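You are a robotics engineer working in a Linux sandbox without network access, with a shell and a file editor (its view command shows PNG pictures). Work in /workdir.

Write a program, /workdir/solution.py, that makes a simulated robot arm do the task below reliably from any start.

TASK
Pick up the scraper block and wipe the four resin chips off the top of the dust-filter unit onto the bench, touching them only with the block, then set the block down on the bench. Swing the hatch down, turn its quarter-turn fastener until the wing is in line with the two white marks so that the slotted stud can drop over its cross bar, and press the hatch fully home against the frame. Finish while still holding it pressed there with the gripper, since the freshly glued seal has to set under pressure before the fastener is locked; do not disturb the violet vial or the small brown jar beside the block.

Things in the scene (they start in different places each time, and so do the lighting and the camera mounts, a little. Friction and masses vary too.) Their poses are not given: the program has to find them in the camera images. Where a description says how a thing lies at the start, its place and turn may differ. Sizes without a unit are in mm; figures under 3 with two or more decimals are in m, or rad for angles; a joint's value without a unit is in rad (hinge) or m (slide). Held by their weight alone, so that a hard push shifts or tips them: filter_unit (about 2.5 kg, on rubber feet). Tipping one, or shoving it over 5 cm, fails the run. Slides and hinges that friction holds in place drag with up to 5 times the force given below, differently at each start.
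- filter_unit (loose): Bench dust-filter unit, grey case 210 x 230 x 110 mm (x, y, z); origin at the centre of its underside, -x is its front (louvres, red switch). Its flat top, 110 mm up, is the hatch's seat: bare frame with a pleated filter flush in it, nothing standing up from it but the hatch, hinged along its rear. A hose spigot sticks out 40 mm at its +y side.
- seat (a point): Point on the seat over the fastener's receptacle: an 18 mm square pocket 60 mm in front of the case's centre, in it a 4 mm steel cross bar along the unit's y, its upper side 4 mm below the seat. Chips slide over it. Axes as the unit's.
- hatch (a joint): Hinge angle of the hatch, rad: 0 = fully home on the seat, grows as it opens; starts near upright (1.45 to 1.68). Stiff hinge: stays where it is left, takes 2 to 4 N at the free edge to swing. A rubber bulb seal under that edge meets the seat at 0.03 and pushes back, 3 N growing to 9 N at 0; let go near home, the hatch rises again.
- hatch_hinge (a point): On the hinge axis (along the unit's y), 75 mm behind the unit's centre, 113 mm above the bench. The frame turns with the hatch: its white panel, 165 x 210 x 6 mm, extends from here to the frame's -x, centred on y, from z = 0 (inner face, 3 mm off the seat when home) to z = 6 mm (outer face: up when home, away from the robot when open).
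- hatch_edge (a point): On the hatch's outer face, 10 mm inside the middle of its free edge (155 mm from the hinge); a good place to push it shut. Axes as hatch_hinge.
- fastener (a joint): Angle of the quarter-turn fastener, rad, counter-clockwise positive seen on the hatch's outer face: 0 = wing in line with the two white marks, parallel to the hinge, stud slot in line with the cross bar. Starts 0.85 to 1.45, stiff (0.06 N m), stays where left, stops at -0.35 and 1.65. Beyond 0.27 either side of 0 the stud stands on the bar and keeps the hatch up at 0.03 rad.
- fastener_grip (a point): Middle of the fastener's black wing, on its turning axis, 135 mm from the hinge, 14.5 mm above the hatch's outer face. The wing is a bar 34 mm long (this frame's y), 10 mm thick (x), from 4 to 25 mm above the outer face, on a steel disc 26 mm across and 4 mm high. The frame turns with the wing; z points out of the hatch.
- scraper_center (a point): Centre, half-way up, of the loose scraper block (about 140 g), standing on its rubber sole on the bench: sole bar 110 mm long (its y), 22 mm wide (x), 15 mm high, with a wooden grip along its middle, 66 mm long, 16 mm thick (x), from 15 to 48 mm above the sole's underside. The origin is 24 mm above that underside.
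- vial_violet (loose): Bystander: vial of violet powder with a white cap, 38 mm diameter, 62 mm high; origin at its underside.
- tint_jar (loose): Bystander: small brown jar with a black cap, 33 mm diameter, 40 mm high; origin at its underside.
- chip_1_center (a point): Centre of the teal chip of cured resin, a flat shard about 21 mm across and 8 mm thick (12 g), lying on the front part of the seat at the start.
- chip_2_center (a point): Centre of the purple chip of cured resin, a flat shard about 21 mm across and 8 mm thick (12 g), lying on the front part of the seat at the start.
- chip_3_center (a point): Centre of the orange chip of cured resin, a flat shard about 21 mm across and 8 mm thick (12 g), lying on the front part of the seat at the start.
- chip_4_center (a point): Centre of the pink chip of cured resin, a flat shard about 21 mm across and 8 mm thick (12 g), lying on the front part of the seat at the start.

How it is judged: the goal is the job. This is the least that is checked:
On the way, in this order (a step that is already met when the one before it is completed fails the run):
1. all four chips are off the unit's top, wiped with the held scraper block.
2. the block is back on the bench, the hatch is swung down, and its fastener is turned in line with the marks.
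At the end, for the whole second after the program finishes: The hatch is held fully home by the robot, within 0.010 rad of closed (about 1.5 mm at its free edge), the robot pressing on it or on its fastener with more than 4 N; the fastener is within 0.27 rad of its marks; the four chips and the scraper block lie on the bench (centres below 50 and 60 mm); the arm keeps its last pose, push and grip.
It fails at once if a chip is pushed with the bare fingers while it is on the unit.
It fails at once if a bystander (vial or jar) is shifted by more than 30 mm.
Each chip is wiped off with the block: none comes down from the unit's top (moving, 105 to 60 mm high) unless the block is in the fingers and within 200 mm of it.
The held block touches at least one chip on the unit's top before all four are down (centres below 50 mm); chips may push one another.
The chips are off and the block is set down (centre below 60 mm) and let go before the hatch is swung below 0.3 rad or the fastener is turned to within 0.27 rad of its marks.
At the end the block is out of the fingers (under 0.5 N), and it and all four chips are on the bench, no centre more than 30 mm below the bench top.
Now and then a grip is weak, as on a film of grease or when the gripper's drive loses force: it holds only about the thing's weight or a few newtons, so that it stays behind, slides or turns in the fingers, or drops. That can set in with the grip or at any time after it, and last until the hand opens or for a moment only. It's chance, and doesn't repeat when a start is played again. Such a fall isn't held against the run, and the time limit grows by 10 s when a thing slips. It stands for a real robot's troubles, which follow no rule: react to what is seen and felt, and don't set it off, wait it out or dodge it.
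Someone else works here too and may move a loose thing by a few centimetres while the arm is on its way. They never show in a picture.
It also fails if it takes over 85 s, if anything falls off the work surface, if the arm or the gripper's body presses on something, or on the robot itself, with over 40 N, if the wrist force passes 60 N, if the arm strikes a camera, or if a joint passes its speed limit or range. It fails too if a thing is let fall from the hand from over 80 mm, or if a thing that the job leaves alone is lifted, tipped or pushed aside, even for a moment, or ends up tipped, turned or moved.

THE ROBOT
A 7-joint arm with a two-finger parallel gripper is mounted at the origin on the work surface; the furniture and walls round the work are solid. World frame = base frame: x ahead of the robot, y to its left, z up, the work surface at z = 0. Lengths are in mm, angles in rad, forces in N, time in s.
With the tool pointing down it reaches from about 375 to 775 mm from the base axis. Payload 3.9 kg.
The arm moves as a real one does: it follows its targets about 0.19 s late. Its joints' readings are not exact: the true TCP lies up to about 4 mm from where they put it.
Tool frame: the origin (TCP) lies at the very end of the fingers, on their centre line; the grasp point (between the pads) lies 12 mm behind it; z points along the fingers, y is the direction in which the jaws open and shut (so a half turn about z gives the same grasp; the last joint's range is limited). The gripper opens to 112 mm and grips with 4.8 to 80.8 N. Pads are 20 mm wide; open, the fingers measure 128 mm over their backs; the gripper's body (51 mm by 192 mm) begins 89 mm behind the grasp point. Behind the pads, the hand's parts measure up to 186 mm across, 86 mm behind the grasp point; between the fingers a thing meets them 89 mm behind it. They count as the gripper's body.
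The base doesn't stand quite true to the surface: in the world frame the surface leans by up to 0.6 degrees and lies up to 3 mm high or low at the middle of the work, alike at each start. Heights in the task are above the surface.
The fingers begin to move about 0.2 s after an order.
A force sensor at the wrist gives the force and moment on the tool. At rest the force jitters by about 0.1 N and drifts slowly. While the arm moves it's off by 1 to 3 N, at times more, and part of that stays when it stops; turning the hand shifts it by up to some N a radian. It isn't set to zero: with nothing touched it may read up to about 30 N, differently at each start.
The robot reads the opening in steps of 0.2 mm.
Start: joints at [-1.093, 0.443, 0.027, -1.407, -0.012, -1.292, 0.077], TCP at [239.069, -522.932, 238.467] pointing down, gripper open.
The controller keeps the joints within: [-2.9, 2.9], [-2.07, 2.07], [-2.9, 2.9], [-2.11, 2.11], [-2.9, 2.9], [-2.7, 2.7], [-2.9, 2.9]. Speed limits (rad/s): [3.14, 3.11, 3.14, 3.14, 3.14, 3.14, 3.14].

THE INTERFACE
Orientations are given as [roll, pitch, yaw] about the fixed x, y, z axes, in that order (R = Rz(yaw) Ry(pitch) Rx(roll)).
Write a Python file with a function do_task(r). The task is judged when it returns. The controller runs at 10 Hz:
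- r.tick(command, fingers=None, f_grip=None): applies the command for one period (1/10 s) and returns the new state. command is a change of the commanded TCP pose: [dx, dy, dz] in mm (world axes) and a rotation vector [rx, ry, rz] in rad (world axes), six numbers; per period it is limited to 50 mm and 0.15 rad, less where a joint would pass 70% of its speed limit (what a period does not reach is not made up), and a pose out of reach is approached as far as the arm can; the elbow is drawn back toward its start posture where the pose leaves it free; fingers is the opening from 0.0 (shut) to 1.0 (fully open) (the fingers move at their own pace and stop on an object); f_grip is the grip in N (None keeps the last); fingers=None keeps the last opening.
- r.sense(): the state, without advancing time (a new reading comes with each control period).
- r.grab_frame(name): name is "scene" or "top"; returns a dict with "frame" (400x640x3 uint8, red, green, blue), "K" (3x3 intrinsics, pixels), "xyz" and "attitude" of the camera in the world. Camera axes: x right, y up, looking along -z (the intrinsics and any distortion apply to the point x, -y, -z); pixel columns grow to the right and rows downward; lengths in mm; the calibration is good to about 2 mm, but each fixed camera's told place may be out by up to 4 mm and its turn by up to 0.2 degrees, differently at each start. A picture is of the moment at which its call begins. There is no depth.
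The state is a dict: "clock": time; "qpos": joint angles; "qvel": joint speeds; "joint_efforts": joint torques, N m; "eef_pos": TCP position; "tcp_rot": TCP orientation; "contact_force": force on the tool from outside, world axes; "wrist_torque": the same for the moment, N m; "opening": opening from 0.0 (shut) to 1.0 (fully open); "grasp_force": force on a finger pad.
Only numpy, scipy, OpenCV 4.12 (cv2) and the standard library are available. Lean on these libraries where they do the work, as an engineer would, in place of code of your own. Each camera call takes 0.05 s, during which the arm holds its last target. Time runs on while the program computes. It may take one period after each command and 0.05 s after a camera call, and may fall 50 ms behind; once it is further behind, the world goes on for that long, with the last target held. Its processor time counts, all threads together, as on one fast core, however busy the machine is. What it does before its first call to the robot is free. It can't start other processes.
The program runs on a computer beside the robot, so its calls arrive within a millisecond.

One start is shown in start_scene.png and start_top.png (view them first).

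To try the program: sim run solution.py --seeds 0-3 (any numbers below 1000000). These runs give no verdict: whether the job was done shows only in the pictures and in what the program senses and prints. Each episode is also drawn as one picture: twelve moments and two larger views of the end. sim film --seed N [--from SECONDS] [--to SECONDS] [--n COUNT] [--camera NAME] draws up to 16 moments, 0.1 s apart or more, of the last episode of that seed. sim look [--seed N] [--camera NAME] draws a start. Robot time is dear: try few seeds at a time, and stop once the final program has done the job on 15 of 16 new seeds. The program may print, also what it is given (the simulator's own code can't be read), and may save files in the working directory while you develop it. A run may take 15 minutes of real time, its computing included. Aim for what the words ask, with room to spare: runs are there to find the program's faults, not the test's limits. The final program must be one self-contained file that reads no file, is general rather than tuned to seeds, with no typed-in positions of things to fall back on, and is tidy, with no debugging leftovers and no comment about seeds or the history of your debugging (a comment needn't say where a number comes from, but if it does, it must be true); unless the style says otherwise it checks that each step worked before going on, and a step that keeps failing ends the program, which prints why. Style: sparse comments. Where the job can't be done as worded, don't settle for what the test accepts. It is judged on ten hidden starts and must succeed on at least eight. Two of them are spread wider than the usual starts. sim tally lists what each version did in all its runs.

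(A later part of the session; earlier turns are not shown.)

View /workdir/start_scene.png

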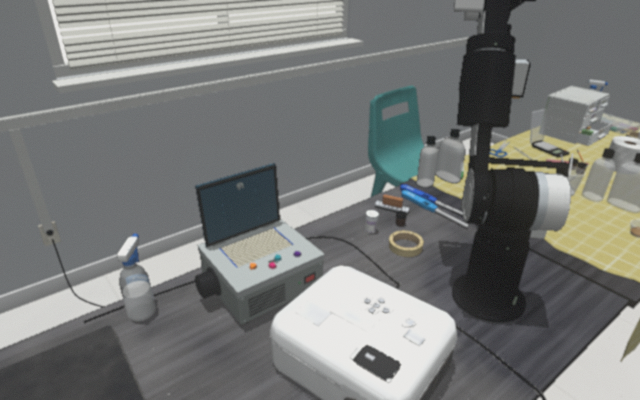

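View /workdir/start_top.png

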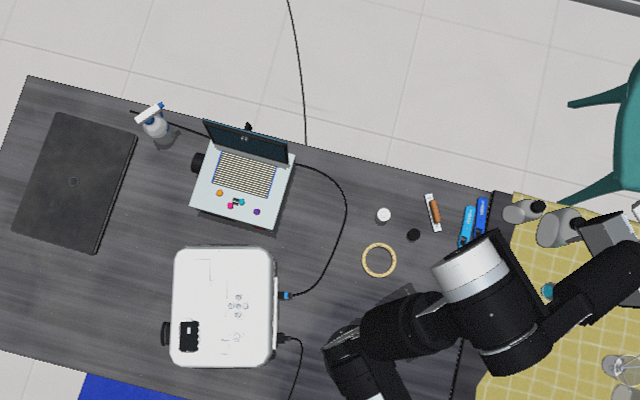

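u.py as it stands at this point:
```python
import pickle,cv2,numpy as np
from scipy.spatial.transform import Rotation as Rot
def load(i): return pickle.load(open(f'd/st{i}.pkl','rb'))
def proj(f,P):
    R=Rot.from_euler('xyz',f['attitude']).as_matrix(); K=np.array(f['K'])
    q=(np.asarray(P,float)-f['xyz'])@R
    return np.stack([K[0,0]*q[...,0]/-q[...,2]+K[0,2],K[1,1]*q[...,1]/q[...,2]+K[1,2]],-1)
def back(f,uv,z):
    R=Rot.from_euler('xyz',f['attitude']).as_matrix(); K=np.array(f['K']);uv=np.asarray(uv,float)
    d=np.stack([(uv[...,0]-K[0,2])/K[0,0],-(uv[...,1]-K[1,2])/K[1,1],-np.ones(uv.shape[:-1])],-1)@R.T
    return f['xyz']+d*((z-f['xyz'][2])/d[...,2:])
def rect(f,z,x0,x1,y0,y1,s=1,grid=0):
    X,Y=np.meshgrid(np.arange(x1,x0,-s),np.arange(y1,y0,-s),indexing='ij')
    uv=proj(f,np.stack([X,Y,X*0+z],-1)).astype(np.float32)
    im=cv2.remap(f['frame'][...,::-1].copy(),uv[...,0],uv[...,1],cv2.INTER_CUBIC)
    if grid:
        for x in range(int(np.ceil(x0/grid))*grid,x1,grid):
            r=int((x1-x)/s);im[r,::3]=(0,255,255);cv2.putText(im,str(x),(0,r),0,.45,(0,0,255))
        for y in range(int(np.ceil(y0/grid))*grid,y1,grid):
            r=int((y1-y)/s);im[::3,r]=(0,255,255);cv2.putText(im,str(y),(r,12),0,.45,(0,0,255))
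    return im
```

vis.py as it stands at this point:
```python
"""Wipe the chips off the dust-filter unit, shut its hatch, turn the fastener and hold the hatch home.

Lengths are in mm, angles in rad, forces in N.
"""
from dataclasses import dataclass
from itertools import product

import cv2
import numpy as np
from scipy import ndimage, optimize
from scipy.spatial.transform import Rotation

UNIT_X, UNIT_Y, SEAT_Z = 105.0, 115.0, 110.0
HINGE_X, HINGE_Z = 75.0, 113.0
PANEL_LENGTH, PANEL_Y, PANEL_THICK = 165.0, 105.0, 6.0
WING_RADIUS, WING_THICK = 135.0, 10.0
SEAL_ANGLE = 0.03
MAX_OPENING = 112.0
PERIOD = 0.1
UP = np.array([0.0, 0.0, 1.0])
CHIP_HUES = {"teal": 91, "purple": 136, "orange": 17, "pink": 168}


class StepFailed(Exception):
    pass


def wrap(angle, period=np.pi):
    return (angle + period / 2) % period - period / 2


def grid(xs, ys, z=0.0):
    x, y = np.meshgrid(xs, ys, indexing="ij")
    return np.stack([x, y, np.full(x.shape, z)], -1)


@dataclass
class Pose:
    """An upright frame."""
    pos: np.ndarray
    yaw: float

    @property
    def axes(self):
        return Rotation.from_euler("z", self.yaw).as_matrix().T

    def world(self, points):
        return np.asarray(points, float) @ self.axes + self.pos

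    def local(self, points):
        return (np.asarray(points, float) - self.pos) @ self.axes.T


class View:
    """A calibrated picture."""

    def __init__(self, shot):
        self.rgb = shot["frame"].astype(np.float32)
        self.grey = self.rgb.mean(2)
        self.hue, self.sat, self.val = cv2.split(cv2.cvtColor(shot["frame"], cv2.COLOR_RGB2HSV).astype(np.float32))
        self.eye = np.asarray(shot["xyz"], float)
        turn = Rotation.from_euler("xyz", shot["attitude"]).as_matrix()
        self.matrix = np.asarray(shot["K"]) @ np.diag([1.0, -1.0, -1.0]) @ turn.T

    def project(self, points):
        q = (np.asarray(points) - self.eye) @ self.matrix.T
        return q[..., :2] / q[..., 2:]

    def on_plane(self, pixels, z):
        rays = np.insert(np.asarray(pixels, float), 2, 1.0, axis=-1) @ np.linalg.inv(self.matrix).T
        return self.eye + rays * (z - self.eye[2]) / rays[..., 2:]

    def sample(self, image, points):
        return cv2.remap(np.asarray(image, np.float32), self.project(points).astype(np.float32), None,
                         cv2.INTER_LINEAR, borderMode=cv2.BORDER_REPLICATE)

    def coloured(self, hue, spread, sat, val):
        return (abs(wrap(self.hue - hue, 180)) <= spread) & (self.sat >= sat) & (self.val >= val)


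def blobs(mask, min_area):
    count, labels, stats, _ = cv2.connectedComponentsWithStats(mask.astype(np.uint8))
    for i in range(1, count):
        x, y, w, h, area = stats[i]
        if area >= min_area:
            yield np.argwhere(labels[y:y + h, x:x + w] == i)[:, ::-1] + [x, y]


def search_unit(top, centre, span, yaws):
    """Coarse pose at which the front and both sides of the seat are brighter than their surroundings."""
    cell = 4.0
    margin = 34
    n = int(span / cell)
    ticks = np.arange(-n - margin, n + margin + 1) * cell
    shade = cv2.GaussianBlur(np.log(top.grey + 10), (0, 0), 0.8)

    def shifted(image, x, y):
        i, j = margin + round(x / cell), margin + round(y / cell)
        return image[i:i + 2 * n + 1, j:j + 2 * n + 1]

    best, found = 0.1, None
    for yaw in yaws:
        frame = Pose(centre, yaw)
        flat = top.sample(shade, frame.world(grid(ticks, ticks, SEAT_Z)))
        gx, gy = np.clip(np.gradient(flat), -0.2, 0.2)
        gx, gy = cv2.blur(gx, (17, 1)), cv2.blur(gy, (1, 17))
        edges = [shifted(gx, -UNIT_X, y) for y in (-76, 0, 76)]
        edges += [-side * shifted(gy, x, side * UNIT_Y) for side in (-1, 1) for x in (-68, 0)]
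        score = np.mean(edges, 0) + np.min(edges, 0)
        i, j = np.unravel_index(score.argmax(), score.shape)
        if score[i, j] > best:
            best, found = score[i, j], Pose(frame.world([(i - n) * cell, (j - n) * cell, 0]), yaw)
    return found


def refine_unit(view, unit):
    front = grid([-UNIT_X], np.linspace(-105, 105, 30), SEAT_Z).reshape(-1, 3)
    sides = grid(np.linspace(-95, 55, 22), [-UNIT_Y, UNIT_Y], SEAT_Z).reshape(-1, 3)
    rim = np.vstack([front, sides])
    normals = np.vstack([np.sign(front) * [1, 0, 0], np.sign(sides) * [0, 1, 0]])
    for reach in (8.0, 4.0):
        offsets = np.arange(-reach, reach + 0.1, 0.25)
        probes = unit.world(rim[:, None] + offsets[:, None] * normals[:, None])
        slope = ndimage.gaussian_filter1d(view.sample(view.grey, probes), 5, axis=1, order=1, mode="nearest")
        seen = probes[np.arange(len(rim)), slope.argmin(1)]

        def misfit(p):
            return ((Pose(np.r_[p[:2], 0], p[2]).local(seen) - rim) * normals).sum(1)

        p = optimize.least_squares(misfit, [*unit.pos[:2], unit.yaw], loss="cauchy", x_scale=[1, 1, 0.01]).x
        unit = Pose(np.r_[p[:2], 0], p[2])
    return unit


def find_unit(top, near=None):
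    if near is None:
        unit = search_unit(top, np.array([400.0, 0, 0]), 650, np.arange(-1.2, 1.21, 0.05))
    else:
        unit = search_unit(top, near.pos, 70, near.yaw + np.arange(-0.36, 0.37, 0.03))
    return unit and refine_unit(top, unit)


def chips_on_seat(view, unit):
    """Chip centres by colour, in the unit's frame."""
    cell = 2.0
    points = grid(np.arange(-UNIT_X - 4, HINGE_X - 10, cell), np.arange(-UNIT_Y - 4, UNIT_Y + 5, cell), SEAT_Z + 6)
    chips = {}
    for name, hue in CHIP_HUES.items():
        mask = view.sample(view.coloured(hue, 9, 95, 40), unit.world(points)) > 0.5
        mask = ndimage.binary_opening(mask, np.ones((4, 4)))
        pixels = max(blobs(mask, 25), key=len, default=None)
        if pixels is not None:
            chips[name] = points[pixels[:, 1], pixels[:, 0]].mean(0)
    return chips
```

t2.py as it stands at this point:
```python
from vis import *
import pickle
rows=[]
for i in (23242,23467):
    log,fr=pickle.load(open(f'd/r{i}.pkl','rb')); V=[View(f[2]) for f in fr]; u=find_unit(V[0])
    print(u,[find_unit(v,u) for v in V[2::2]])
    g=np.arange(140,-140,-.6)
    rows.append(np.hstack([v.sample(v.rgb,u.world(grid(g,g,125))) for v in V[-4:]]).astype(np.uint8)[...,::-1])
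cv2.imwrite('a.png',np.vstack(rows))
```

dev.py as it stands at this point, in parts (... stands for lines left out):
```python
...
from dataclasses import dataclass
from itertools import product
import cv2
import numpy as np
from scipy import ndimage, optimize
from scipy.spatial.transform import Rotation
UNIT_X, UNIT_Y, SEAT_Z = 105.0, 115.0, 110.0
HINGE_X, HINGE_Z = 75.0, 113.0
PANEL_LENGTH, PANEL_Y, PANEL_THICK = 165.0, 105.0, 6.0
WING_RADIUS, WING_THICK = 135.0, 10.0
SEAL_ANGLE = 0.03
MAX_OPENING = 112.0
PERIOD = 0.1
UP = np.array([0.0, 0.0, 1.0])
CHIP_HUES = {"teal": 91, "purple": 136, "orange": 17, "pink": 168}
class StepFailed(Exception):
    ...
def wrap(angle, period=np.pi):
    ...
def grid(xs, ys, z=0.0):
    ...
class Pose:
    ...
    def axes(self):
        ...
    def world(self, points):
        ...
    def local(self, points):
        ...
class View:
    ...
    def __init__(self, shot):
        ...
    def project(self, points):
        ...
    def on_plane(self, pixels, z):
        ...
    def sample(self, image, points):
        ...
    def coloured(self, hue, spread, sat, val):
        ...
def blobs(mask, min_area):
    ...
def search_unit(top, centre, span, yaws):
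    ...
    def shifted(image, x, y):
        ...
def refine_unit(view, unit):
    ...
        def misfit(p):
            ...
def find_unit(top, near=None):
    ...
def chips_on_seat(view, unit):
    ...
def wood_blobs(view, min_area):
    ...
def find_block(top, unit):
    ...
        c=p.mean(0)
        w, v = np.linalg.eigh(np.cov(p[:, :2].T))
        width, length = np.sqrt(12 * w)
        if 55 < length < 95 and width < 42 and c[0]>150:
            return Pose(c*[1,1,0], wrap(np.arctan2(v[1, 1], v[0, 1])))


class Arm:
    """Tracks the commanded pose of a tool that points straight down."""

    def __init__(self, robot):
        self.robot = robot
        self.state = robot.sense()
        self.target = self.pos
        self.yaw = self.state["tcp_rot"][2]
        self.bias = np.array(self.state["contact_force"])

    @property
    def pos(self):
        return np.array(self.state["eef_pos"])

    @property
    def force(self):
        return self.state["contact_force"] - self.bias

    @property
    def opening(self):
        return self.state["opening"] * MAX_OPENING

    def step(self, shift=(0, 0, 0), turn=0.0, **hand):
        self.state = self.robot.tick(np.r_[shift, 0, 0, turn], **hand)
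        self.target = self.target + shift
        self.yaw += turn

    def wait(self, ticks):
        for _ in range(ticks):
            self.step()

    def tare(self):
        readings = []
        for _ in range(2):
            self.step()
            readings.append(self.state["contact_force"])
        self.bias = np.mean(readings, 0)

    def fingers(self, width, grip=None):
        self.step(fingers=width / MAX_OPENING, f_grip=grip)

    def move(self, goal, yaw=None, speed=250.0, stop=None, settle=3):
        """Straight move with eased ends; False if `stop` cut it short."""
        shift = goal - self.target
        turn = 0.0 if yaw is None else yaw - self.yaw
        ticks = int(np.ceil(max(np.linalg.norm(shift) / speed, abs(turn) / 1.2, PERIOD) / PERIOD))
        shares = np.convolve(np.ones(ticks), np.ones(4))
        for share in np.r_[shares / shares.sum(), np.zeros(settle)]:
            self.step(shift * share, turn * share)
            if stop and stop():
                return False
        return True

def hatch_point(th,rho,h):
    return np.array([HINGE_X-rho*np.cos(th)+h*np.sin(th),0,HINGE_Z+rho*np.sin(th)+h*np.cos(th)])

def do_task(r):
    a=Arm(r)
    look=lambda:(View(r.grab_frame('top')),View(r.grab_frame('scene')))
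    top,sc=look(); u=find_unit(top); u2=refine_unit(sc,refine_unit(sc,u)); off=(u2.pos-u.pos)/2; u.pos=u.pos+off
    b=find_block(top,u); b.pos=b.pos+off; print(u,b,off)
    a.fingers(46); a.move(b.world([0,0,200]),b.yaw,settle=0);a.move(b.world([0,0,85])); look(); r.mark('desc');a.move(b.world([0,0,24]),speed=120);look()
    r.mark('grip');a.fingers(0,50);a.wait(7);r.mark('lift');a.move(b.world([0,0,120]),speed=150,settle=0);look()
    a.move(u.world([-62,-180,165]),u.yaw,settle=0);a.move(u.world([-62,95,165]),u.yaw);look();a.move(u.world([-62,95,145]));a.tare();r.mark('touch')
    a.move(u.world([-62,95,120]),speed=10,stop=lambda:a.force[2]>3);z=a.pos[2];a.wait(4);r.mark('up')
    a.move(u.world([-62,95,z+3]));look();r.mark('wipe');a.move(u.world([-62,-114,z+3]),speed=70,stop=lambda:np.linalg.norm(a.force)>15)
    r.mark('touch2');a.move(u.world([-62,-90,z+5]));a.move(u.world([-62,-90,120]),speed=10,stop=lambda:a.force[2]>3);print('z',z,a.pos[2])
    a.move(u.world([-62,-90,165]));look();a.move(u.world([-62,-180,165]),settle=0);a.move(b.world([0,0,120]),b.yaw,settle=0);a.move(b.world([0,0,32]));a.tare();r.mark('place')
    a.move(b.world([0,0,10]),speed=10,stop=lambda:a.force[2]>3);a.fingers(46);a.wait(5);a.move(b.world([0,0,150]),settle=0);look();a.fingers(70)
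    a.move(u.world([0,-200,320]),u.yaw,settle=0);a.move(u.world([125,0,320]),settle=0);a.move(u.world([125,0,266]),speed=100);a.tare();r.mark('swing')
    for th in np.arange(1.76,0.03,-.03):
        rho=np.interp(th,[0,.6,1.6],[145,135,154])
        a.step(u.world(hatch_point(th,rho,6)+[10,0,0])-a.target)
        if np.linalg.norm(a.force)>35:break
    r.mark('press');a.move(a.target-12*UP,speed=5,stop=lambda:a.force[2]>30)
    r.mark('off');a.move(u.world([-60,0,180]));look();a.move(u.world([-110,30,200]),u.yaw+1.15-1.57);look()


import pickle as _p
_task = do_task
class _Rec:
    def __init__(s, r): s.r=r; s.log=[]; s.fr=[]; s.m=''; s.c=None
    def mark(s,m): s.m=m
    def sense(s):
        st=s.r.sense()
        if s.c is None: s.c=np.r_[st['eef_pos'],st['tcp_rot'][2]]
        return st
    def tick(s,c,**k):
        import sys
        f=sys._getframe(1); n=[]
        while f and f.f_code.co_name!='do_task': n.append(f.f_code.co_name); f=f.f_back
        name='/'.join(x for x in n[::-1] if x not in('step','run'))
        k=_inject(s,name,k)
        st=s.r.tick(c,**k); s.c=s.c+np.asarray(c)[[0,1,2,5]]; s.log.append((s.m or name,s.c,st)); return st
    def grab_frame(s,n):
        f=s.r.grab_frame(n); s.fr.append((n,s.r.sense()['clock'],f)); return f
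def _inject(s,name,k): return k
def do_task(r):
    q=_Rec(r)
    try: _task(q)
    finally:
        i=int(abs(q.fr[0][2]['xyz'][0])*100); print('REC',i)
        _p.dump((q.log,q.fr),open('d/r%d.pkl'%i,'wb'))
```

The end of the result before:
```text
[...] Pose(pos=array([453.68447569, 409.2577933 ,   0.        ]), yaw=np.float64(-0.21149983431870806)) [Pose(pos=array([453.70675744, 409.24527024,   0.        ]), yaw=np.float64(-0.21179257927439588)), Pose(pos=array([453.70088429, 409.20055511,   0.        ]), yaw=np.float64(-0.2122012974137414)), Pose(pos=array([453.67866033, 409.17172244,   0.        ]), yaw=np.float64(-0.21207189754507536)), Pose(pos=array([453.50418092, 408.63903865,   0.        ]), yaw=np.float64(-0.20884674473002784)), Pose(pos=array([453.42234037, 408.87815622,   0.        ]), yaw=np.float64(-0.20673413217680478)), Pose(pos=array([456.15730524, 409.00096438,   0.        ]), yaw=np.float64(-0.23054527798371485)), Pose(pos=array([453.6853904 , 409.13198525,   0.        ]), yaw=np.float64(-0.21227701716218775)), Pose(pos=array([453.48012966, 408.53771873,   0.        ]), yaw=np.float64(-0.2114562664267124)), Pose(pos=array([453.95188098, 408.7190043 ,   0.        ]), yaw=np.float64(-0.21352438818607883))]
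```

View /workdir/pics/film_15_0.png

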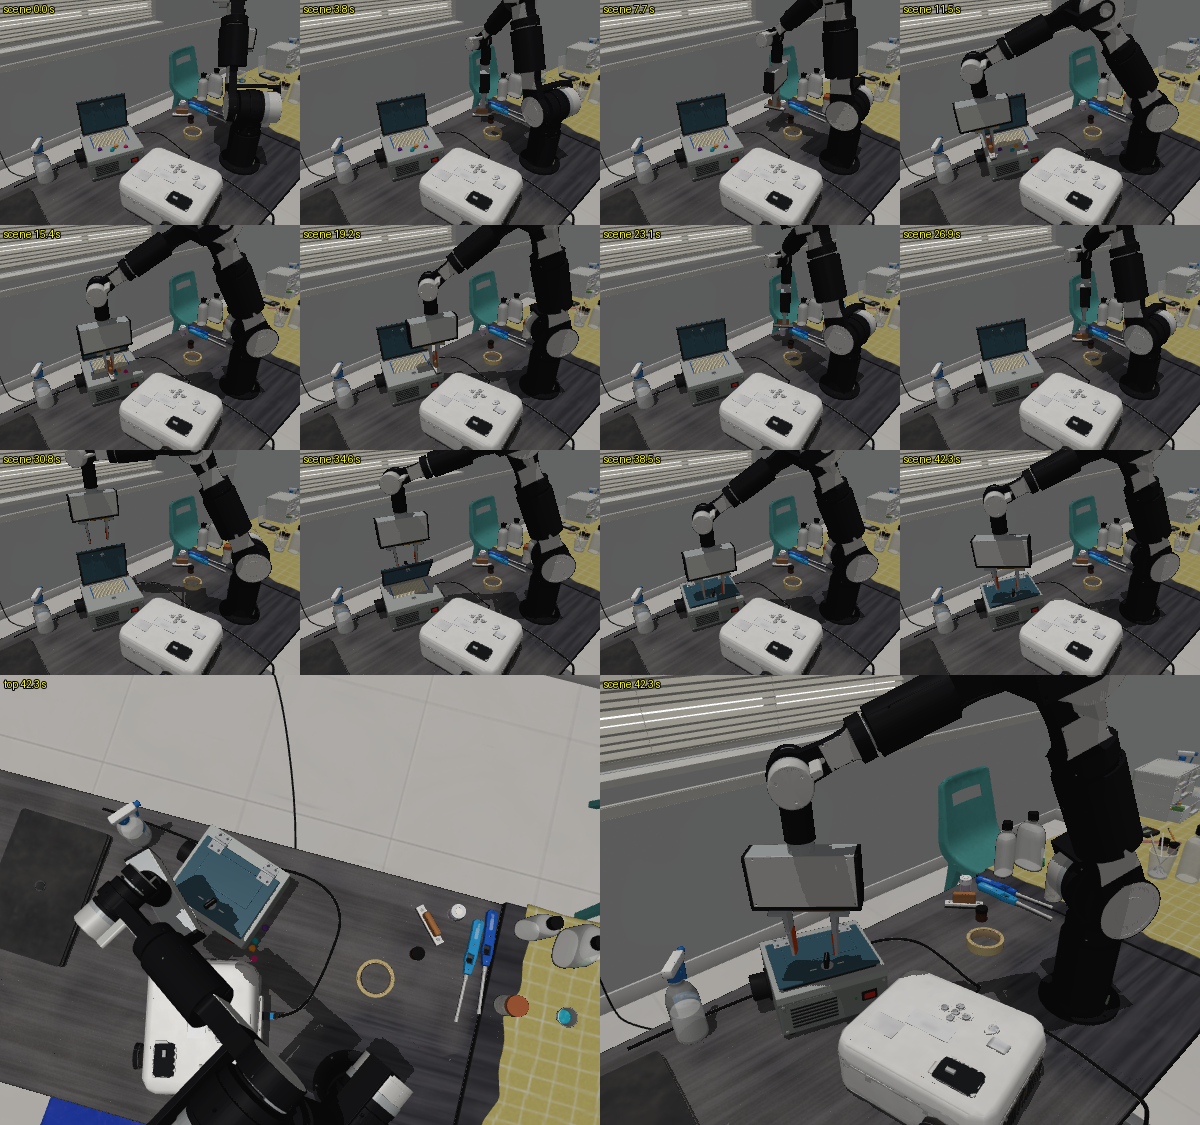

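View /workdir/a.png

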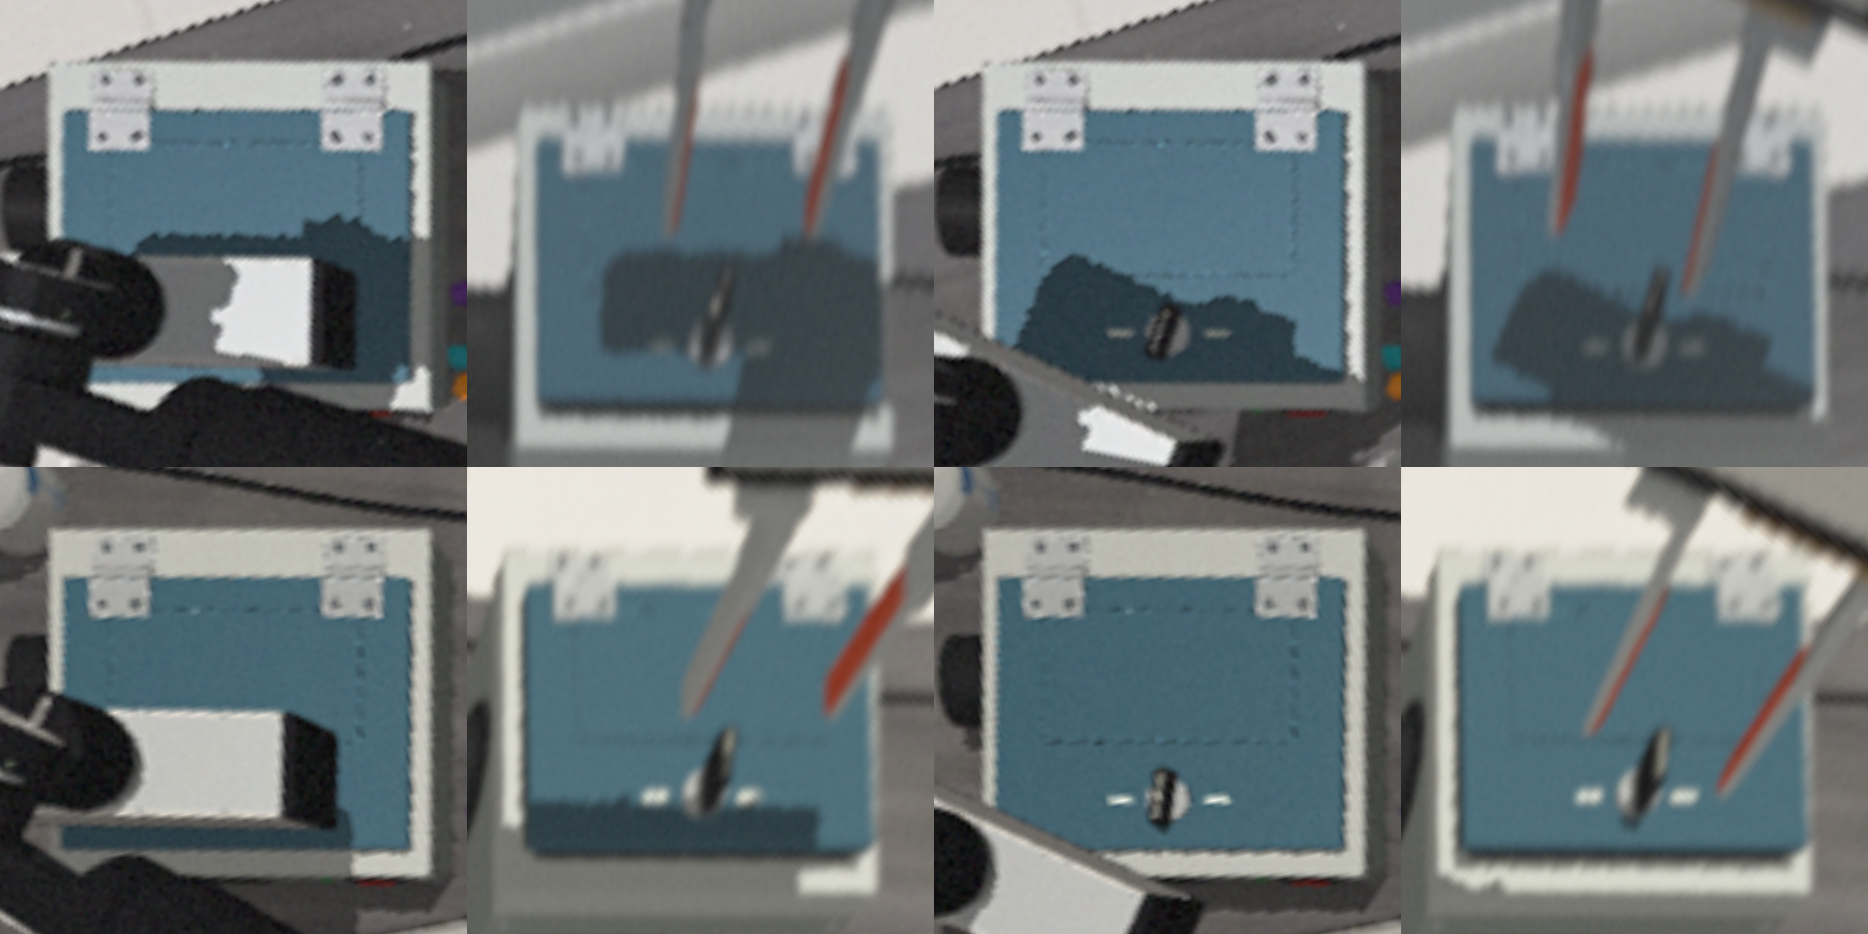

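```bash
cd /workdir; python3 - <<'E'
s=open('vis.py').read()
s=s.replace('''    def __init__(self, shot):
        self.rgb = shot["frame"].astype(np.float32)
        self.grey = self.rgb.mean(2)
''','''    def __init__(self, shot, correction=0.0):
        rgb = shot["frame"].astype(np.float32)
        self.grey = cv2.cvtColor(rgb, cv2.COLOR_RGB2GRAY)
        self.blueness = (rgb[..., 2] - rgb[..., 0]) / (self.grey + 15)
''').replace('np.asarray(shot["xyz"], float)','np.asarray(shot["xyz"], float) + correction')
s=s.replace('CHIP_HUES = {"teal": 91, "purple": 136, "orange": 17, "pink": 168}','CHIP_HUES = {"teal": (83, 97), "purple": (126, 147), "orange": (9, 27), "pink": (157, 177)}')
s=s.replace('''    def coloured(self, hue, spread, sat, val):
        return (abs(wrap(self.hue - hue, 180)) <= spread) & (self.sat >= sat) & (self.val >= val)''','''    def coloured(self, hues, sat):
        return (self.hue >= hues[0]) & (self.hue <= hues[1]) & (self.sat >= sat) & (self.val >= 35)''')
s=s[:s.index('def refine_unit')]+'''def fit_outline(view, image, unit, corners):
    """Fit the unit's pose to the sides between `corners`, across which `image` falls outward.

    Returns None unless most of every side is seen.
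    """
    corners = np.asarray(corners, float)
    count = 24
    rim = np.vstack([np.linspace(a, b, count + 2)[1:-1] for a, b in zip(corners, corners[1:])])
    normals = np.repeat(np.sign(np.cross(np.diff(corners, axis=0), UP)), count, axis=0)

    def misfit(p, seen):
        return ((Pose(np.r_[p[:2], 0], p[2]).local(seen) - rim) * normals).sum(1)

    for reach in (12.0, 6.0, 4.0):
        offsets = np.arange(-reach, reach + 0.1, 0.25)
        probes = unit.world(rim[:, None] + offsets[:, None] * normals[:, None])
        slope = ndimage.gaussian_filter1d(view.sample(image, probes), 5, axis=1, order=1, mode="nearest")
        seen = probes[np.arange(len(rim)), slope.argmin(1)]
        fit = optimize.least_squares(misfit, [*unit.pos[:2], unit.yaw], args=(seen,), loss="cauchy",
                                     x_scale=[1, 1, 0.01])
        unit = Pose(np.r_[fit.x[:2], 0], fit.x[2])
    agreeing = (abs(fit.fun) < 2.0).reshape(-1, count).mean(1)
    return unit if agreeing.min() > 0.4 and agreeing.mean() > 0.7 else None


def fit_seat(view, unit):
    outline = [(60, UNIT_Y), (-UNIT_X, UNIT_Y), (-UNIT_X, -UNIT_Y), (60, -UNIT_Y)]
    return fit_outline(view, view.grey, unit, [(x, y, SEAT_Z) for x, y in outline])


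def find_open_unit(view, near=None):
    if near is None:
        unit = search_unit(view, np.array([REACH / 2, 0, 0]), 0.85 * REACH, np.arange(-1.3, 1.31, 0.05))
    else:
        unit = search_unit(view, near.pos, 70, near.yaw + np.arange(-0.4, 0.41, 0.04))
    return unit and fit_seat(view, unit)


def hatch_point(angle, radius, y=0.0):
    """A point of the hatch's outer face, in the unit's frame."""
    c, s = np.cos(angle), np.sin(angle)
    return np.array([HINGE_X - radius * c + PANEL_THICK * s, y, HINGE_Z + radius * s + PANEL_THICK * c])


def find_shut_unit(top, near):
    """The unit's pose from the outline of its lowered hatch; None if no hatch lies flat there."""
    ticks = np.arange(-180, 180, 2.0)
    points = grid(ticks, ticks, hatch_point(SEAL_ANGLE, PANEL_LENGTH / 2)[2])
    blue = top.sample(cv2.GaussianBlur(top.blueness, (0, 0), 1), near.world(points))
    level = np.median(blue[(abs(points[..., :2]) < 50).all(-1)])
    mask = ndimage.binary_opening(blue > (level + np.percentile(blue, 35)) / 2, np.ones((7, 7)))
    pixels = max(blobs(mask, 5000), key=len, default=None)
    if pixels is None:
        return None
    centre, _, degrees = cv2.minAreaRect(points[pixels[:, 1], pixels[:, 0], :2].astype(np.float32))
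    panel = Pose(near.world([*centre, 0]), near.yaw + wrap(np.radians(degrees), np.pi / 2))
    unit = Pose(panel.world([PANEL_LENGTH / 2 - HINGE_X, 0, 0]), panel.yaw)
    outline = [(0, PANEL_Y), (PANEL_LENGTH, PANEL_Y), (PANEL_LENGTH, -PANEL_Y), (0, -PANEL_Y)]
    return fit_outline(top, top.blueness, unit, [hatch_point(SEAL_ANGLE, *corner) for corner in outline])


def wing_angle(views, unit):
    """The fastener's angle, from matching drawings of its disc and wing to the pictures."""
    hub = Pose(unit.world(hatch_point(SEAL_ANGLE, WING_RADIUS)), unit.yaw)
    angles = np.arange(-0.4, 1.7, 0.04)
    around = np.linspace(0, 2 * np.pi, 24)
    disc = np.vstack([np.c_[13 * np.cos(around), 13 * np.sin(around), np.full(24, z)] for z in (0, 4)])
    bar = list(product((-5, 5), (-17, 17), (4, 25)))
    stripe = list(product((-1, 1), (-15, 15), (25,)))
    zoom, size, slack = 4, 72, 24
    scores = np.zeros(len(angles))
    for view in views:
        centre = view.project(hub.world([0, 0, 12]))
        warp = np.c_[zoom * np.eye(2), (size + slack) / 2 - zoom * centre]
        patch = cv2.warpAffine(np.log(view.grey + 10), warp, (size + slack,) * 2)
        for i, angle in enumerate(angles):
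            wing = Pose(hub.pos, hub.yaw + angle)
            drawing = np.full((size, size), 100, np.uint8)
            for shape, shade in ((disc, 170), (bar, 30), (stripe, 170)):
                outline = (view.project(wing.world(shape)) - centre) * zoom + size / 2
                cv2.fillConvexPoly(drawing, cv2.convexHull(np.int32(outline * 16)), shade, cv2.LINE_AA, 4)
            drawing = np.log(cv2.GaussianBlur(drawing.astype(np.float32), (0, 0), 0.7 * zoom) + 10)
            scores[i] += cv2.matchTemplate(patch, drawing, cv2.TM_CCOEFF_NORMED).max()
    return angles[scores.argmax()]


def chips_on_seat(top, unit):
    """Chip centres by colour, in the unit's frame."""
    points = grid(np.arange(-UNIT_X - 4, 55, 2.0), np.arange(-UNIT_Y - 4, UNIT_Y + 5, 2.0), SEAT_Z + 6)
    chips = {}
    for name, hues in CHIP_HUES.items():
        mask = ndimage.binary_opening(top.sample(top.coloured(hues, 95), unit.world(points)) > 0.5, np.ones((4, 4)))
        pixels = max((b for b in blobs(mask, 25) if len(b) < 180), key=len, default=None)
        if pixels is not None:
            chips[name] = points[pixels[:, 1], pixels[:, 0]].mean(0)
    return chips


def wood_blobs(view, min_area):
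    return blobs(view.coloured((9, 16), 80), min_area)


def find_block(top, unit):
    """The block's pose on what it lies on (x along its length) and whether it is upright, or None."""
    best, found = np.inf, None
    for pixels in wood_blobs(top, 60):
        over_seat = unit.local(top.on_plane(pixels.mean(0), SEAT_Z + 20))
        floor = SEAT_Z if (abs(over_seat[:2]) < [UNIT_X + 5, UNIT_Y + 5]).all() else 0.0
        points = top.on_plane(pixels, floor + 20)
        spread, axes = np.linalg.eigh(np.cov(points[:, :2].T))
        width, length = np.sqrt(12 * spread)
        sight = points.mean(0) - top.eye
        lean = abs(sight[:2] @ axes / sight[2])
        for upright, across, high, middle in ((True, 16, 33, 31.5), (False, 33, 16, 10.0)):
            misfit = np.hypot(width - across - high * lean[0], (length - 66 - high * lean[1]) / 2)
            centre = top.on_plane(pixels.mean(0), floor + middle)
            if misfit < min(best, 10) and length > 1.4 * width and np.hypot(*centre[:2]) < REACH:
                best = misfit
                found = Pose(np.r_[centre[:2], floor], wrap(np.arctan2(axes[1, 1], axes[0, 1]))), upright
    return found


def wood_near(view, point):
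    """Pixel centre of the wood seen around a point, or None."""
    aim = view.project(point)
    near = [b for b in wood_blobs(view, 20) if np.linalg.norm(b.mean(0) - aim) < 12]
    return np.vstack(near).mean(0) if near else None


def free_spot(top, home):
    """The bare piece of bench nearest `home` with room for the block and the fingers."""
    cell = 3.0
    ticks = np.arange(-150, 151, cell)
    points = grid(ticks, ticks)
    away = np.linalg.norm(points, axis=-1)
    grey = top.sample(cv2.GaussianBlur(top.grey, (0, 0), 1), home.world(points))
    bare = abs(np.log((grey + 1) / np.median(grey[away < 70]))) < 0.35
    room = ndimage.minimum_filter(bare, (round(130 / cell), round(70 / cell)), mode="constant")
    room &= (away < 70) & (np.linalg.norm(home.world(points), axis=-1) > np.linalg.norm(home.pos) - 15)
    if not room.any():
        return home
    return Pose(home.world(points[room][away[room].argmin()]), home.yaw)
'''
s=s.replace("MAX_OPENING = 112.0","MAX_OPENING, REACH = 112.0, 775.0")
open('vis.py','w').write(s)
E
cat > t3.py <<'E'
from vis import *
from u import load
import pickle,time
np.set_printoptions(suppress=True,linewidth=200)
P=lambda u,o=None:None if u is None else np.r_[u.pos[:2]-(o.pos[:2] if o else 0),u.yaw-(o.yaw if o else 0)].round(2).tolist()
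for i in range(12):
    d=load(i); top=View(d['top'][0]); sc=View(d['scene'][0]); u=find_open_unit(top); b=find_block(top,u)
    print(P(u),P(fit_seat(sc,u),u),P(find_open_unit(sc,u),u),len(chips_on_seat(top,u)),P(b[0]),b[1],(wood_near(sc,b[0].world([0,0,32]))-sc.project(b[0].world([0,0,32]))).round(1))
for i in (23242,23467):
    log,fr=pickle.load(open(f'd/r{i}.pkl','rb')); V=[View(f[2]) for f in fr]; u=find_open_unit(V[0]); b=find_block(V[0],u)[0]
    for t,s in zip(V[::2],V[1::2]):
        print(P(find_open_unit(t,u),u),P(find_open_unit(s,u),u),P(find_shut_unit(t,u),u),wood_near(s,b.world([0,0,32])),P(free_spot(t,b),b))
    t=time.process_time();print(wing_angle(V[-2:-1],u),wing_angle(V[-1:],fit_seat(V[1],u)),time.process_time()-t)
    q=np.array([s['qpos'] for m,c,s in log]);print(q.min(0),q.max(0),log[q[:,3].argmin()][1],log[q[:,3].argmax()][1])
E
python3 t3.py
```

```text
[453.73, 409.1, -0.21] [3.2, -3.07, -0.0] [3.17, -3.08, -0.0] 4 [433.59, -149.55, -0.44] True [-0.3  0.5]
[482.31, 297.16, -0.58] [-8.65, -1.96, -0.01] [-8.65, -1.93, -0.01] 4 [398.67, -211.11, 0.5] True [2.5 1.2]
[461.92, 290.33, -0.39] [3.35, 1.91, -0.0] [3.33, 1.75, -0.0] 4 [481.43, -24.98, 0.57] True [-0.7 -0.6]
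[460.71, 396.78, -0.31] [-6.9, 4.46, -0.0] [-6.89, 4.45, -0.0] 4 [452.14, -66.48, 0.65] True [0.2 2.2]
[441.21, 394.18, -0.11] [4.85, -0.01, 0.0] [4.84, 0.03, 0.0] 4 [409.92, -218.81, 0.26] True [-2.  -1.4]
[461.33, 353.79, -0.45] [4.18, -0.87, 0.0] [4.21, -0.88, 0.0] 4 [424.62, -189.03, -0.45] True [-1.5 -1.7]
[466.18, 353.05, -0.28] [4.74, -0.99, -0.01] [4.73, -0.99, -0.01] 4 [487.58, -34.5, 0.84] True [-0.6 -0.6]
[472.0, 330.7, -0.45] [-5.54, 0.68, -0.01] [-5.55, 0.67, -0.01] 4 [490.62, -31.67, 0.81] True [1.8 0.9]
[467.3, 271.9, -0.33] [-8.24, 0.6, -0.0] [-8.25, 0.6, -0.0] 4 [436.79, -157.02, -0.08] True [2.3 1.3]
[468.61, 368.29, -0.32] [6.63, -1.96, -0.0] [6.66, -1.94, -0.0] 4 [484.4, -25.07, 0.41] True [-1.1 -1.5]
[474.54, 378.07, -0.25] [0.85, -2.5, -0.01] [0.85, -2.5, -0.01] 4 [495.54, -12.64, 0.53] True [0.9 0. ]
[478.22, 282.41, -0.6] [2.58, 0.01, -0.0] [2.58, 0.01, -0.0] 4 [444.88, -79.63, 0.39] True [-0.9 -0.2]
[0.01, 0.0, -0.0] [-8.5, -2.02, -0.01] None [378.5617284  194.34567901] [10.28, 56.7, 0.0]
[0.02, -0.01, -0.0] [-8.57, -1.89, -0.01] None [378.86666667 194.94666667] [0.0, 0.0, 0.0]
[0.01, -0.01, -0.0] [-8.57, -2.0, -0.01] None [377.39506173 194.79012346] [0.0, 0.0, 0.0]
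[0.04, 0.0, -0.0] [-8.54, -2.0, -0.01] None None [0.0, 0.0, 0.0]
[-0.52, -0.12, 0.01] [-10.04, -0.87, -0.02] None None [0.0, 0.0, 0.0]
[-0.18, -0.48, 0.01] [-8.99, -1.5, -0.02] None None [0.0, 0.0, 0.0]
[0.16, 0.42, 0.0] None None None [0.0, 0.0, 0.0]
[0.0, 0.02, 0.0] [-8.51, -2.05, -0.01] None [378.3125  194.48125] [0.0, 0.0, 0.0]
None [-8.87, -2.07, -0.01] None [378.43030303 194.13333333] [10.28, 56.7, 0.0]
[36.77, -24.09, -0.0] [-23.63, 8.12, -0.02] [0.32, -1.26, -0.0] [378.45783133 194.10843373] [10.28, 56.7, 0.0]
1.2399999999999993 1.2399999999999993 0.10023770000000098
[-1.09312136  0.01869373 -0.32069928 -2.09331582 -0.07764166 -1.54745753 -1.05631899] [ 0.86565224  0.62672894  0.27084094 -1.08265738  0.17167885 -0.6296324   1.79560696] [342.3624588  93.5073678 155.15625    -0.3430041] [582.79451842 228.01723193 306.5         -0.57648698]
[0.01, 0.02, -0.0] [3.22, -3.13, -0.0] None [375.08108108 199.10135135] [19.08, 40.75, 0.0]
[0.01, -0.11, -0.0] [3.2, -3.12, 0.0] None [374.85714286 199.16428571] [0.0, 0.0, 0.0]
[0.05, 0.01, -0.0] [3.22, -3.1, -0.0] None [376.01680672 199.87394958] [0.0, 0.0, 0.0]
[0.06, 0.04, -0.0] [3.21, -3.16, -0.0] None None [0.0, 0.0, 0.0]
[-0.13, -0.55, 0.0] [-10.97, 0.29, -0.01] None None [0.0, 0.0, 0.0]
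[-0.24, -0.35, 0.0] [3.35, -3.1, -0.0] None None [0.0, 0.0, 0.0]
[-0.06, 0.38, -0.0] None None None [0.0, 0.0, 0.0]
[-0.0, -0.1, -0.0] [3.14, -3.2, -0.0] None [375.04929577 198.9084507 ] [0.0, 0.0, 0.0]
[-0.19, -0.57, 0.0] [56.34, -15.84, -0.01] None [375.04929577 198.78169014] [19.08, 40.75, 0.0]
[0.26, -0.49, -0.0] [3.05, -3.76, -0.0] [0.55, -1.11, -0.0] [375.04195804 198.81818182] [19.08, 40.75, 0.0]
1.439999999999999 1.359999999999999 0.07826052999999966
[-1.09312449  0.13606882 -0.31017244 -2.03976782 -0.1304277  -1.67096695  0.01853642] [ 1.00370026  0.68177004  0.20882671 -0.80480139  0.18669157 -0.64777806  1.58957931] [382.10827866 116.7271252  150.44117647  -0.28488014] [577.52091497 381.41015641 306.5         -0.21149983]
```

```bash
cd /workdir; python3 - <<'E'
s=open('vis.py').read()
s=s.replace('''

class StepFailed(Exception):
    pass
''','''
BLOCK_GRIP, WING_GRIP = 45.0, 50.0
STRADDLE = 70.0
OVER_BENCH, OVER_SEAT, OVER_HATCH = 115.0, 195.0, 308.0
# Waypoints in the unit's frame: the way in past the open hatch, and where the hand hides nothing of the unit.
GATE = (-45.0, -190.0, OVER_SEAT)
LOOKOUT = (-150.0, 100.0, 210.0)


class StepFailed(Exception):
    pass


class BlockLost(Exception):
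    pass
''')
s+='''

class Arm:
    """Moves a tool that points straight down, keeping track of the commanded pose."""

    def __init__(self, robot):
        self.robot = robot
        self.state = robot.sense()
        self.target = self.pos
        self.yaw = self.state["tcp_rot"][2]
        self.bias = np.array(self.state["contact_force"])
        self.holding = False

    @property
    def pos(self):
        return np.array(self.state["eef_pos"])

    @property
    def force(self):
        return self.state["contact_force"] - self.bias

    @property
    def opening(self):
        return self.state["opening"] * MAX_OPENING

    def step(self, shift=(0, 0, 0), turn=0.0, **hand):
        self.state = self.robot.tick(np.r_[shift, 0, 0, turn], **hand)
        self.target = self.target + shift
        self.yaw += turn
        if self.holding and self.opening < 6:
            self.holding = False
            raise BlockLost

    def wait(self, ticks):
        for _ in range(ticks):
            self.step()

    def tare(self):
        readings = [self.state["contact_force"]]
        self.step()
        self.bias = np.mean(readings + [self.state["contact_force"]], 0)

    def fingers(self, width, grip=None):
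        self.step(fingers=width / MAX_OPENING, f_grip=grip)

    def move(self, goal, yaw=None, speed=330.0, limit=None, settle=3):
        """Straight move with eased ends; backs off and returns False if the force passes `limit`."""
        shift = goal - self.target
        turn = 0.0 if yaw is None else yaw - self.yaw
        ticks = int(np.hypot(np.linalg.norm(shift) / speed, turn / 1.35) / PERIOD) + 1
        shares = np.convolve(np.ones(ticks), np.ones(4))
        for share in np.r_[shares / shares.sum(), np.zeros(settle)]:
            self.step(shift * share, turn * share)
            if limit and np.linalg.norm(self.force) > limit:
                self.step(self.pos - self.target - 5 * shift / max(np.linalg.norm(shift), 1))
                return False
        return True

    def arrive(self, goal, yaw):
        """Free move that makes up for what the controller left out."""
        for _ in range(3):
            self.move(goal, yaw)
            for _ in range(5):
                twist = wrap(self.state["tcp_rot"][2] - yaw, 2 * np.pi)
                if np.linalg.norm(self.pos - goal) < 4 and abs(twist) < 0.03:
                    return
                self.step()
            self.target, self.yaw = self.pos, yaw + twist
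        raise StepFailed(f"the arm cannot reach {np.round(goal)}")

    def touch_down(self, lowest):
        """Lower the tool until it meets something; the height of the contact, or None."""
        self.tare()
        while self.target[2] > lowest:
            self.step(-1.6 * UP)
            if self.force[2] > 3.5:
                height = self.pos[2]
                self.step((height - self.target[2]) * UP)
                return height
        return None

    def press(self, force, lowest):
        """Press down until the force is steady; the height reached, or None."""
        steady = 0
        for _ in range(60):
            shortfall = force - self.force[2]
            steady = steady + 1 if abs(shortfall) < 2.5 else 0
            if steady >= 4:
                return self.pos[2]
            if self.pos[2] < lowest:
                break
            self.step(-np.clip(0.035 * shortfall, -0.8, 0.8) * UP)
        return None

    def comply(self, turn=0.0):
        """One period of giving way to sideways force."""
        push = self.force * [1, 1, 0]
        size = np.linalg.norm(push)
        self.step(push / max(size, 1) * np.clip(0.07 * (size - 2.5), 0, 1.2), turn)


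class Job:
    def __init__(self, robot):
        self.robot = robot
        self.arm = Arm(robot)
        self.corrections = {"top": 0.0, "scene": 0.0}
        self.unit = self.home = self.chips = None
        self.stud_height = self.press_force = None

    def look(self, camera="top"):
        return View(self.robot.grab_frame(camera), self.corrections[camera])

    def survey(self):
        for _ in range(3):
            unit = find_open_unit(self.look())
            if unit:
                break
        else:
            raise StepFailed("the filter unit was not found")
        # Each camera is off by a few millimetres: split their disagreement.
        second = fit_seat(self.look("scene"), unit) or unit
        half = (second.pos - unit.pos) / 2
        self.corrections = {"top": half, "scene": -half}
        self.unit = Pose(unit.pos + half, unit.yaw)
        self.chips = chips_on_seat(self.look(), self.unit)
        if not self.chips:
            raise StepFailed("no chips were found on the unit")

    def unit_moved(self):
        seen = find_open_unit(self.look(), self.unit)
        return seen and (np.linalg.norm(seen.pos - self.unit.pos) > 5 or abs(seen.yaw - self.unit.yaw) > 0.05)

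    def inspect_seat(self):
        top = self.look()
        self.unit = find_open_unit(top, self.unit) or self.unit
        self.chips = chips_on_seat(top, self.unit)

    def beside_unit(self, point):
        return self.unit.local(point)[1] > GATE[1] - 10

    def travel(self, goal, yaw):
        """Go to a point from above, round the open hatch."""
        arm = self.arm
        leaving, entering = self.beside_unit(arm.target), self.beside_unit(goal)
        rise = (OVER_SEAT - 25 if leaving else OVER_BENCH) - arm.target[2]
        if rise > 5:
            arm.move(arm.target + rise * UP, speed=220, settle=0)
        if leaving != entering:
            arm.move(self.unit.world(GATE), self.unit.yaw, settle=0)
        drop = (OVER_SEAT - 30 if entering else OVER_BENCH) - goal[2]
        if drop > 5:
            arm.move(goal + drop * UP, yaw, settle=0)
        arm.arrive(goal, yaw)

    def step_aside(self):
        """Swing the arm to the right, out of the top camera's view of the unit and of where the hand is now."""
        x, y, _ = self.arm.target
        bearing = min(np.arctan2(y, x) - 0.45, np.arctan2(*self.unit.pos[1::-1]) - 0.8)
        bearing = max(bearing, -1.05)
        self.travel(np.array([400 * np.cos(bearing), 400 * np.sin(bearing), 240]), self.arm.yaw)

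    def locate_block(self):
        for _ in range(3):
            found = find_block(self.look(), self.unit)
            if found:
                return found
            self.step_aside()
        raise StepFailed("the scraper block was not found")

    def pick_block(self, block, upright):
        """Grip the block; the height of the fingertips above its underside, or None on a miss."""
        arm = self.arm
        wood = block.world([0, 0, 32 if upright else 10])
        before = wood_near(self.look("scene"), wood)
        height, width, thickness = (24.0, 42.0, 16.0) if upright else (12.0, 86.0, 48.0)
        arm.fingers(width)
        self.travel(block.world([0, 0, 85]), block.yaw)
        after = wood_near(self.look("scene"), wood)
        in_plain_view = upright and before is not None and not self.beside_unit(block.pos)
        if in_plain_view and (after is None or np.linalg.norm(after - before) > 2.7):
            print("The block has been moved.")
            return None
        arm.tare()
        if not arm.move(block.world([0, 0, height]), speed=70, limit=7, settle=2):
            print("The fingers met something on the way down to the block.")
            return None
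        for _ in range(2):
            arm.fingers(0, BLOCK_GRIP)
            arm.wait(6 if upright else 8)
            caught = thickness - 8 < arm.opening < thickness + 8
            if caught and arm.state["grasp_force"] > BLOCK_GRIP / 2:
                arm.holding = True
                return height
            print(f"Poor grip on the block: {arm.opening:.1f} mm, {arm.state['grasp_force']:.1f} N.")
            arm.fingers(width)
            arm.wait(5)
            if not caught:
                break
        return None

    def wipe(self, height):
        """One stroke across the front of the seat and over its -y edge, the sole just clear of the frame."""
        arm = self.arm
        half_width = max(11.0, arm.opening / 2)
        for _ in range(3):
            chips = np.array(list(self.chips.values()))
            lane = np.clip((chips[:, 0].min() + chips[:, 0].max()) / 2, -60, 0)
            start = min(chips[:, 1].max() + 26, UNIT_Y - 8) + half_width
            self.travel(self.unit.world([lane, start, SEAT_Z + height + 38]), self.unit.yaw)
            if not self.unit_moved():
                break
            print("The unit has been moved.")
            arm.arrive(self.unit.world(LOOKOUT), self.unit.yaw)
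            self.inspect_seat()
            if not self.chips:
                return
        else:
            raise StepFailed("the unit does not stay in place")
        arm.move(arm.target - 18 * UP, speed=60, limit=8, settle=2)
        contact = arm.touch_down(SEAT_Z + height - 14)
        if contact is None:
            print("The block did not meet the seat.")
            return
        # The joints stick after a contact, so the height is approached from above.
        arm.move(self.unit.world([lane, start, contact + 7]), settle=0)
        arm.move(self.unit.world([lane, start, contact + 1.5]), settle=0)
        end = -UNIT_Y + 14 - half_width
        if arm.move(self.unit.world([lane, end, contact + 1.5]), speed=75, limit=20, settle=2):
            self.chips = {}
        else:
            print("The stroke was blocked.")
        arm.move(arm.target + [0, 20, 3] @ self.unit.axes, settle=0)

    def set_down(self, spot, height):
        arm = self.arm
        arm.tare()
        arm.move(spot.world([0, 0, height + 22]), speed=110, limit=8, settle=2)
        arm.touch_down(height - 12)
        if arm.pos[2] > height + 30:
            raise StepFailed("something is in the way where the block was to be set down")
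        arm.holding = False
        arm.fingers(arm.opening + 24)
        arm.wait(4)

    def clear_seat(self):
        """Wipe until the seat is seen bare and the block is seen on the bench."""
        for _ in range(7):
            block, upright = self.locate_block()
            if block.pos[2] == 0:
                self.inspect_seat()
                if not self.chips:
                    return
            try:
                height = self.pick_block(block, upright)
                if height is not None:
                    self.home = self.home or block
                    self.use_block(height)
                    if not self.chips:
                        self.travel(self.unit.world([-40, 0, OVER_HATCH]), self.unit.yaw)
                        continue
            except BlockLost:
                print("The block slipped out of the fingers.")
            self.step_aside()
        raise StepFailed("the chips could not be wiped off and the block put back")

    def use_block(self, height):
        for _ in range(2):
            if self.chips:
                self.wipe(height)
            spot = free_spot(self.look(), self.home)
            self.travel(spot.world([0, 0, OVER_BENCH]), spot.yaw)
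            self.inspect_seat()
            if not self.chips:
                break
            print("Still on the seat:", ", ".join(self.chips))
        self.set_down(spot, height)

    def swing_hatch(self):
        """Draw the hatch down with a finger on either side of the wing, until its stud stands on the bar."""
        arm, unit = self.arm, self.unit
        # Sliding toward the hinge, the fingertips also drag the unit down onto its feet, so it does not tip.
        angles = np.linspace(1.78, 0.07, 44)
        path = [hatch_point(a, np.interp(a, [0.6, 1.7], [137, 156])) + [10 * np.sin(a), 0, 0] for a in angles]
        arm.tare()
        if not arm.move(unit.world(path[0]), speed=80, limit=8, settle=1):
            return None
        lifts = []
        for point in path[1:]:
            arm.step(unit.world(point) - arm.target)
            lifts.append(arm.force[2])
            if np.linalg.norm(arm.force) > 40:
                arm.step(arm.pos - arm.target)
                return None
        self.press_force = min(np.median(lifts[-8:]) + 20, 42)
        return arm.press(self.press_force, SEAT_Z + 5)

    def lower_hatch(self):
        arm = self.arm
        arm.fingers(STRADDLE, WING_GRIP)
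        for _ in range(3):
            arm.arrive(self.unit.world([HINGE_X + 48, 0, OVER_HATCH]), self.unit.yaw)
            self.stud_height = None if self.unit_moved() else self.swing_hatch()
            lowered = self.stud_height is not None and self.stud_height < hatch_point(SEAL_ANGLE, WING_RADIUS)[2] + 9
            if lowered:
                arm.move(arm.target + 50 * UP, settle=0)
                arm.arrive(self.unit.world(LOOKOUT), self.unit.yaw + 1.2)
                if self.inspect_hatch():
                    return
            print("The hatch is not down yet.")
            arm.move(np.r_[arm.target[:2], OVER_HATCH], settle=0)
            arm.arrive(self.unit.world([*LOOKOUT[:2], OVER_HATCH]), self.unit.yaw)
            self.unit = find_open_unit(self.look(), self.unit) or self.unit
        raise StepFailed("the hatch could not be swung down")

    def inspect_hatch(self):
        for _ in range(3):
            seen = find_shut_unit(self.look(), self.unit)
            if seen:
                self.unit = seen
                return True
        return False

    def read_wing(self):
        return wing_angle([self.look(), self.look("scene")], self.unit)

    def turn_wing(self, angle):
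        arm = self.arm
        in_line = self.unit.yaw + np.pi / 2
        hub = self.unit.world([HINGE_X - WING_RADIUS, 0, self.stud_height])
        arm.fingers(44)
        arm.arrive(hub + 42 * UP, in_line + angle)
        arm.tare()
        if arm.move(hub + 10 * UP, speed=60, limit=8, settle=2):
            arm.tare()
            arm.fingers(0, 8.0)
            for _ in range(9):
                arm.comply()
            arm.fingers(0, WING_GRIP)
            ticks = int(abs(angle) / 0.06) + 1
            for turn in np.r_[np.zeros(3), np.full(ticks, -angle / ticks), np.zeros(3)]:
                arm.comply(turn)
            arm.fingers(STRADDLE)
            arm.wait(3)
        arm.move(hub + 50 * UP, settle=0)
        arm.arrive(self.unit.world(LOOKOUT), self.unit.yaw + 0.8)

    def press_home(self):
        """Press beside the wing as before; True, and still pressing, if the stud has dropped over the bar."""
        arm = self.arm
        face = self.unit.world([HINGE_X - WING_RADIUS, 0, self.stud_height])
        arm.fingers(STRADDLE)
        arm.arrive(face + 45 * UP, self.unit.yaw)
        arm.tare()
        if arm.move(face + 5 * UP, speed=60, limit=10, settle=1):
            height = arm.press(self.press_force, self.stud_height - 10)
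            if height is not None:
                sunk = self.stud_height - height
                print(f"The hatch went {sunk:.1f} mm further down under {arm.force[2]:.0f} N.")
                if sunk > 0.7 * SEAL_ANGLE * WING_RADIUS:
                    return True
        arm.move(face + 50 * UP, settle=0)
        arm.arrive(self.unit.world(LOOKOUT), self.unit.yaw + 0.8)
        return False

    def seal_hatch(self):
        angle = self.read_wing()
        for tolerance in (0.14, 0.14, 0.2, 0.25):
            self.turn_wing(angle)
            self.inspect_hatch()
            before, angle = angle, self.read_wing()
            print(f"The wing went from {before:.2f} to {angle:.2f} rad.")
            if abs(angle) < tolerance:
                if self.press_home():
                    return
                self.inspect_hatch()
        raise StepFailed("the fastener could not be lined up and the hatch pressed home")


def do_task(r):
    cv2.setNumThreads(1)
    job = Job(r)
    try:
        job.survey()
        job.clear_seat()
        job.lower_hatch()
        job.seal_hatch()
    except StepFailed as failure:
        print(f"Stopped: {failure}.")
    else:
        print("Done: holding the hatch home.")
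'''
open('solution.py','w').write(s)
E
cat solution.py rec.py > dev.py; sim run dev.py --seeds 0-3
```

```text
seed 0: ran (54.32 s, 0.67 s of it while the program computed)
  peaks (forces smoothed over 0.04 s; joint_speed as a share of its limit): {'wrist_N': 49.12, 'joint_speed': 0.48}
  printed:
    The wing went from 1.20 to -0.04 rad.
    The hatch went 3.1 mm further down under 25 N.
    Done: holding the hatch home.
    REC 23242
seed 1: ran (57.44 s, 0.69 s of it while the program computed)
  peaks (forces smoothed over 0.04 s; joint_speed as a share of its limit): {'wrist_N': 40.75, 'joint_speed': 0.42}
  printed:
    The hatch is not down yet.
    The wing went from 1.44 to -0.00 rad.
    The hatch went 3.2 mm further down under 22 N.
    Done: holding the hatch home.
    REC 23467
seed 2: ran (58.17 s, 0.72 s of it while the program computed)
  peaks (forces smoothed over 0.04 s; joint_speed as a share of its limit): {'wrist_N': 30.61, 'joint_speed': 0.44}; upsets: ['scraper was moved 19 mm at 2.9 s']
  printed:
    The block has been moved.
    The wing went from 1.28 to -0.00 rad.
    The hatch went 3.2 mm further down under 23 N.
    Done: holding the hatch home.
    REC 21914
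seed 3: ran (59.2 s, 0.65 s of it while the program computed)
  peaks (forces smoothed over 0.04 s; joint_speed as a share of its limit): {'wrist_N': 30.61, 'joint_speed': 0.47}; upsets: ['scraper was moved 25 mm at 2.5 s']
  printed:
    The block has been moved.
    The unit has been moved.
    The wing went from 1.04 to -0.00 rad.
    The hatch went 3.1 mm further down under 22 N.
    Done: holding the hatch home.
    REC 23463
seed 0 drawn, picture: /workdir/pics/film_19_0.png
seed 1 drawn, picture: /workdir/pics/film_19_1.png
seed 2 drawn, picture: /workdir/pics/film_19_2.png
seed 3 drawn, picture: /workdir/pics/film_19_3.png
4 run
```

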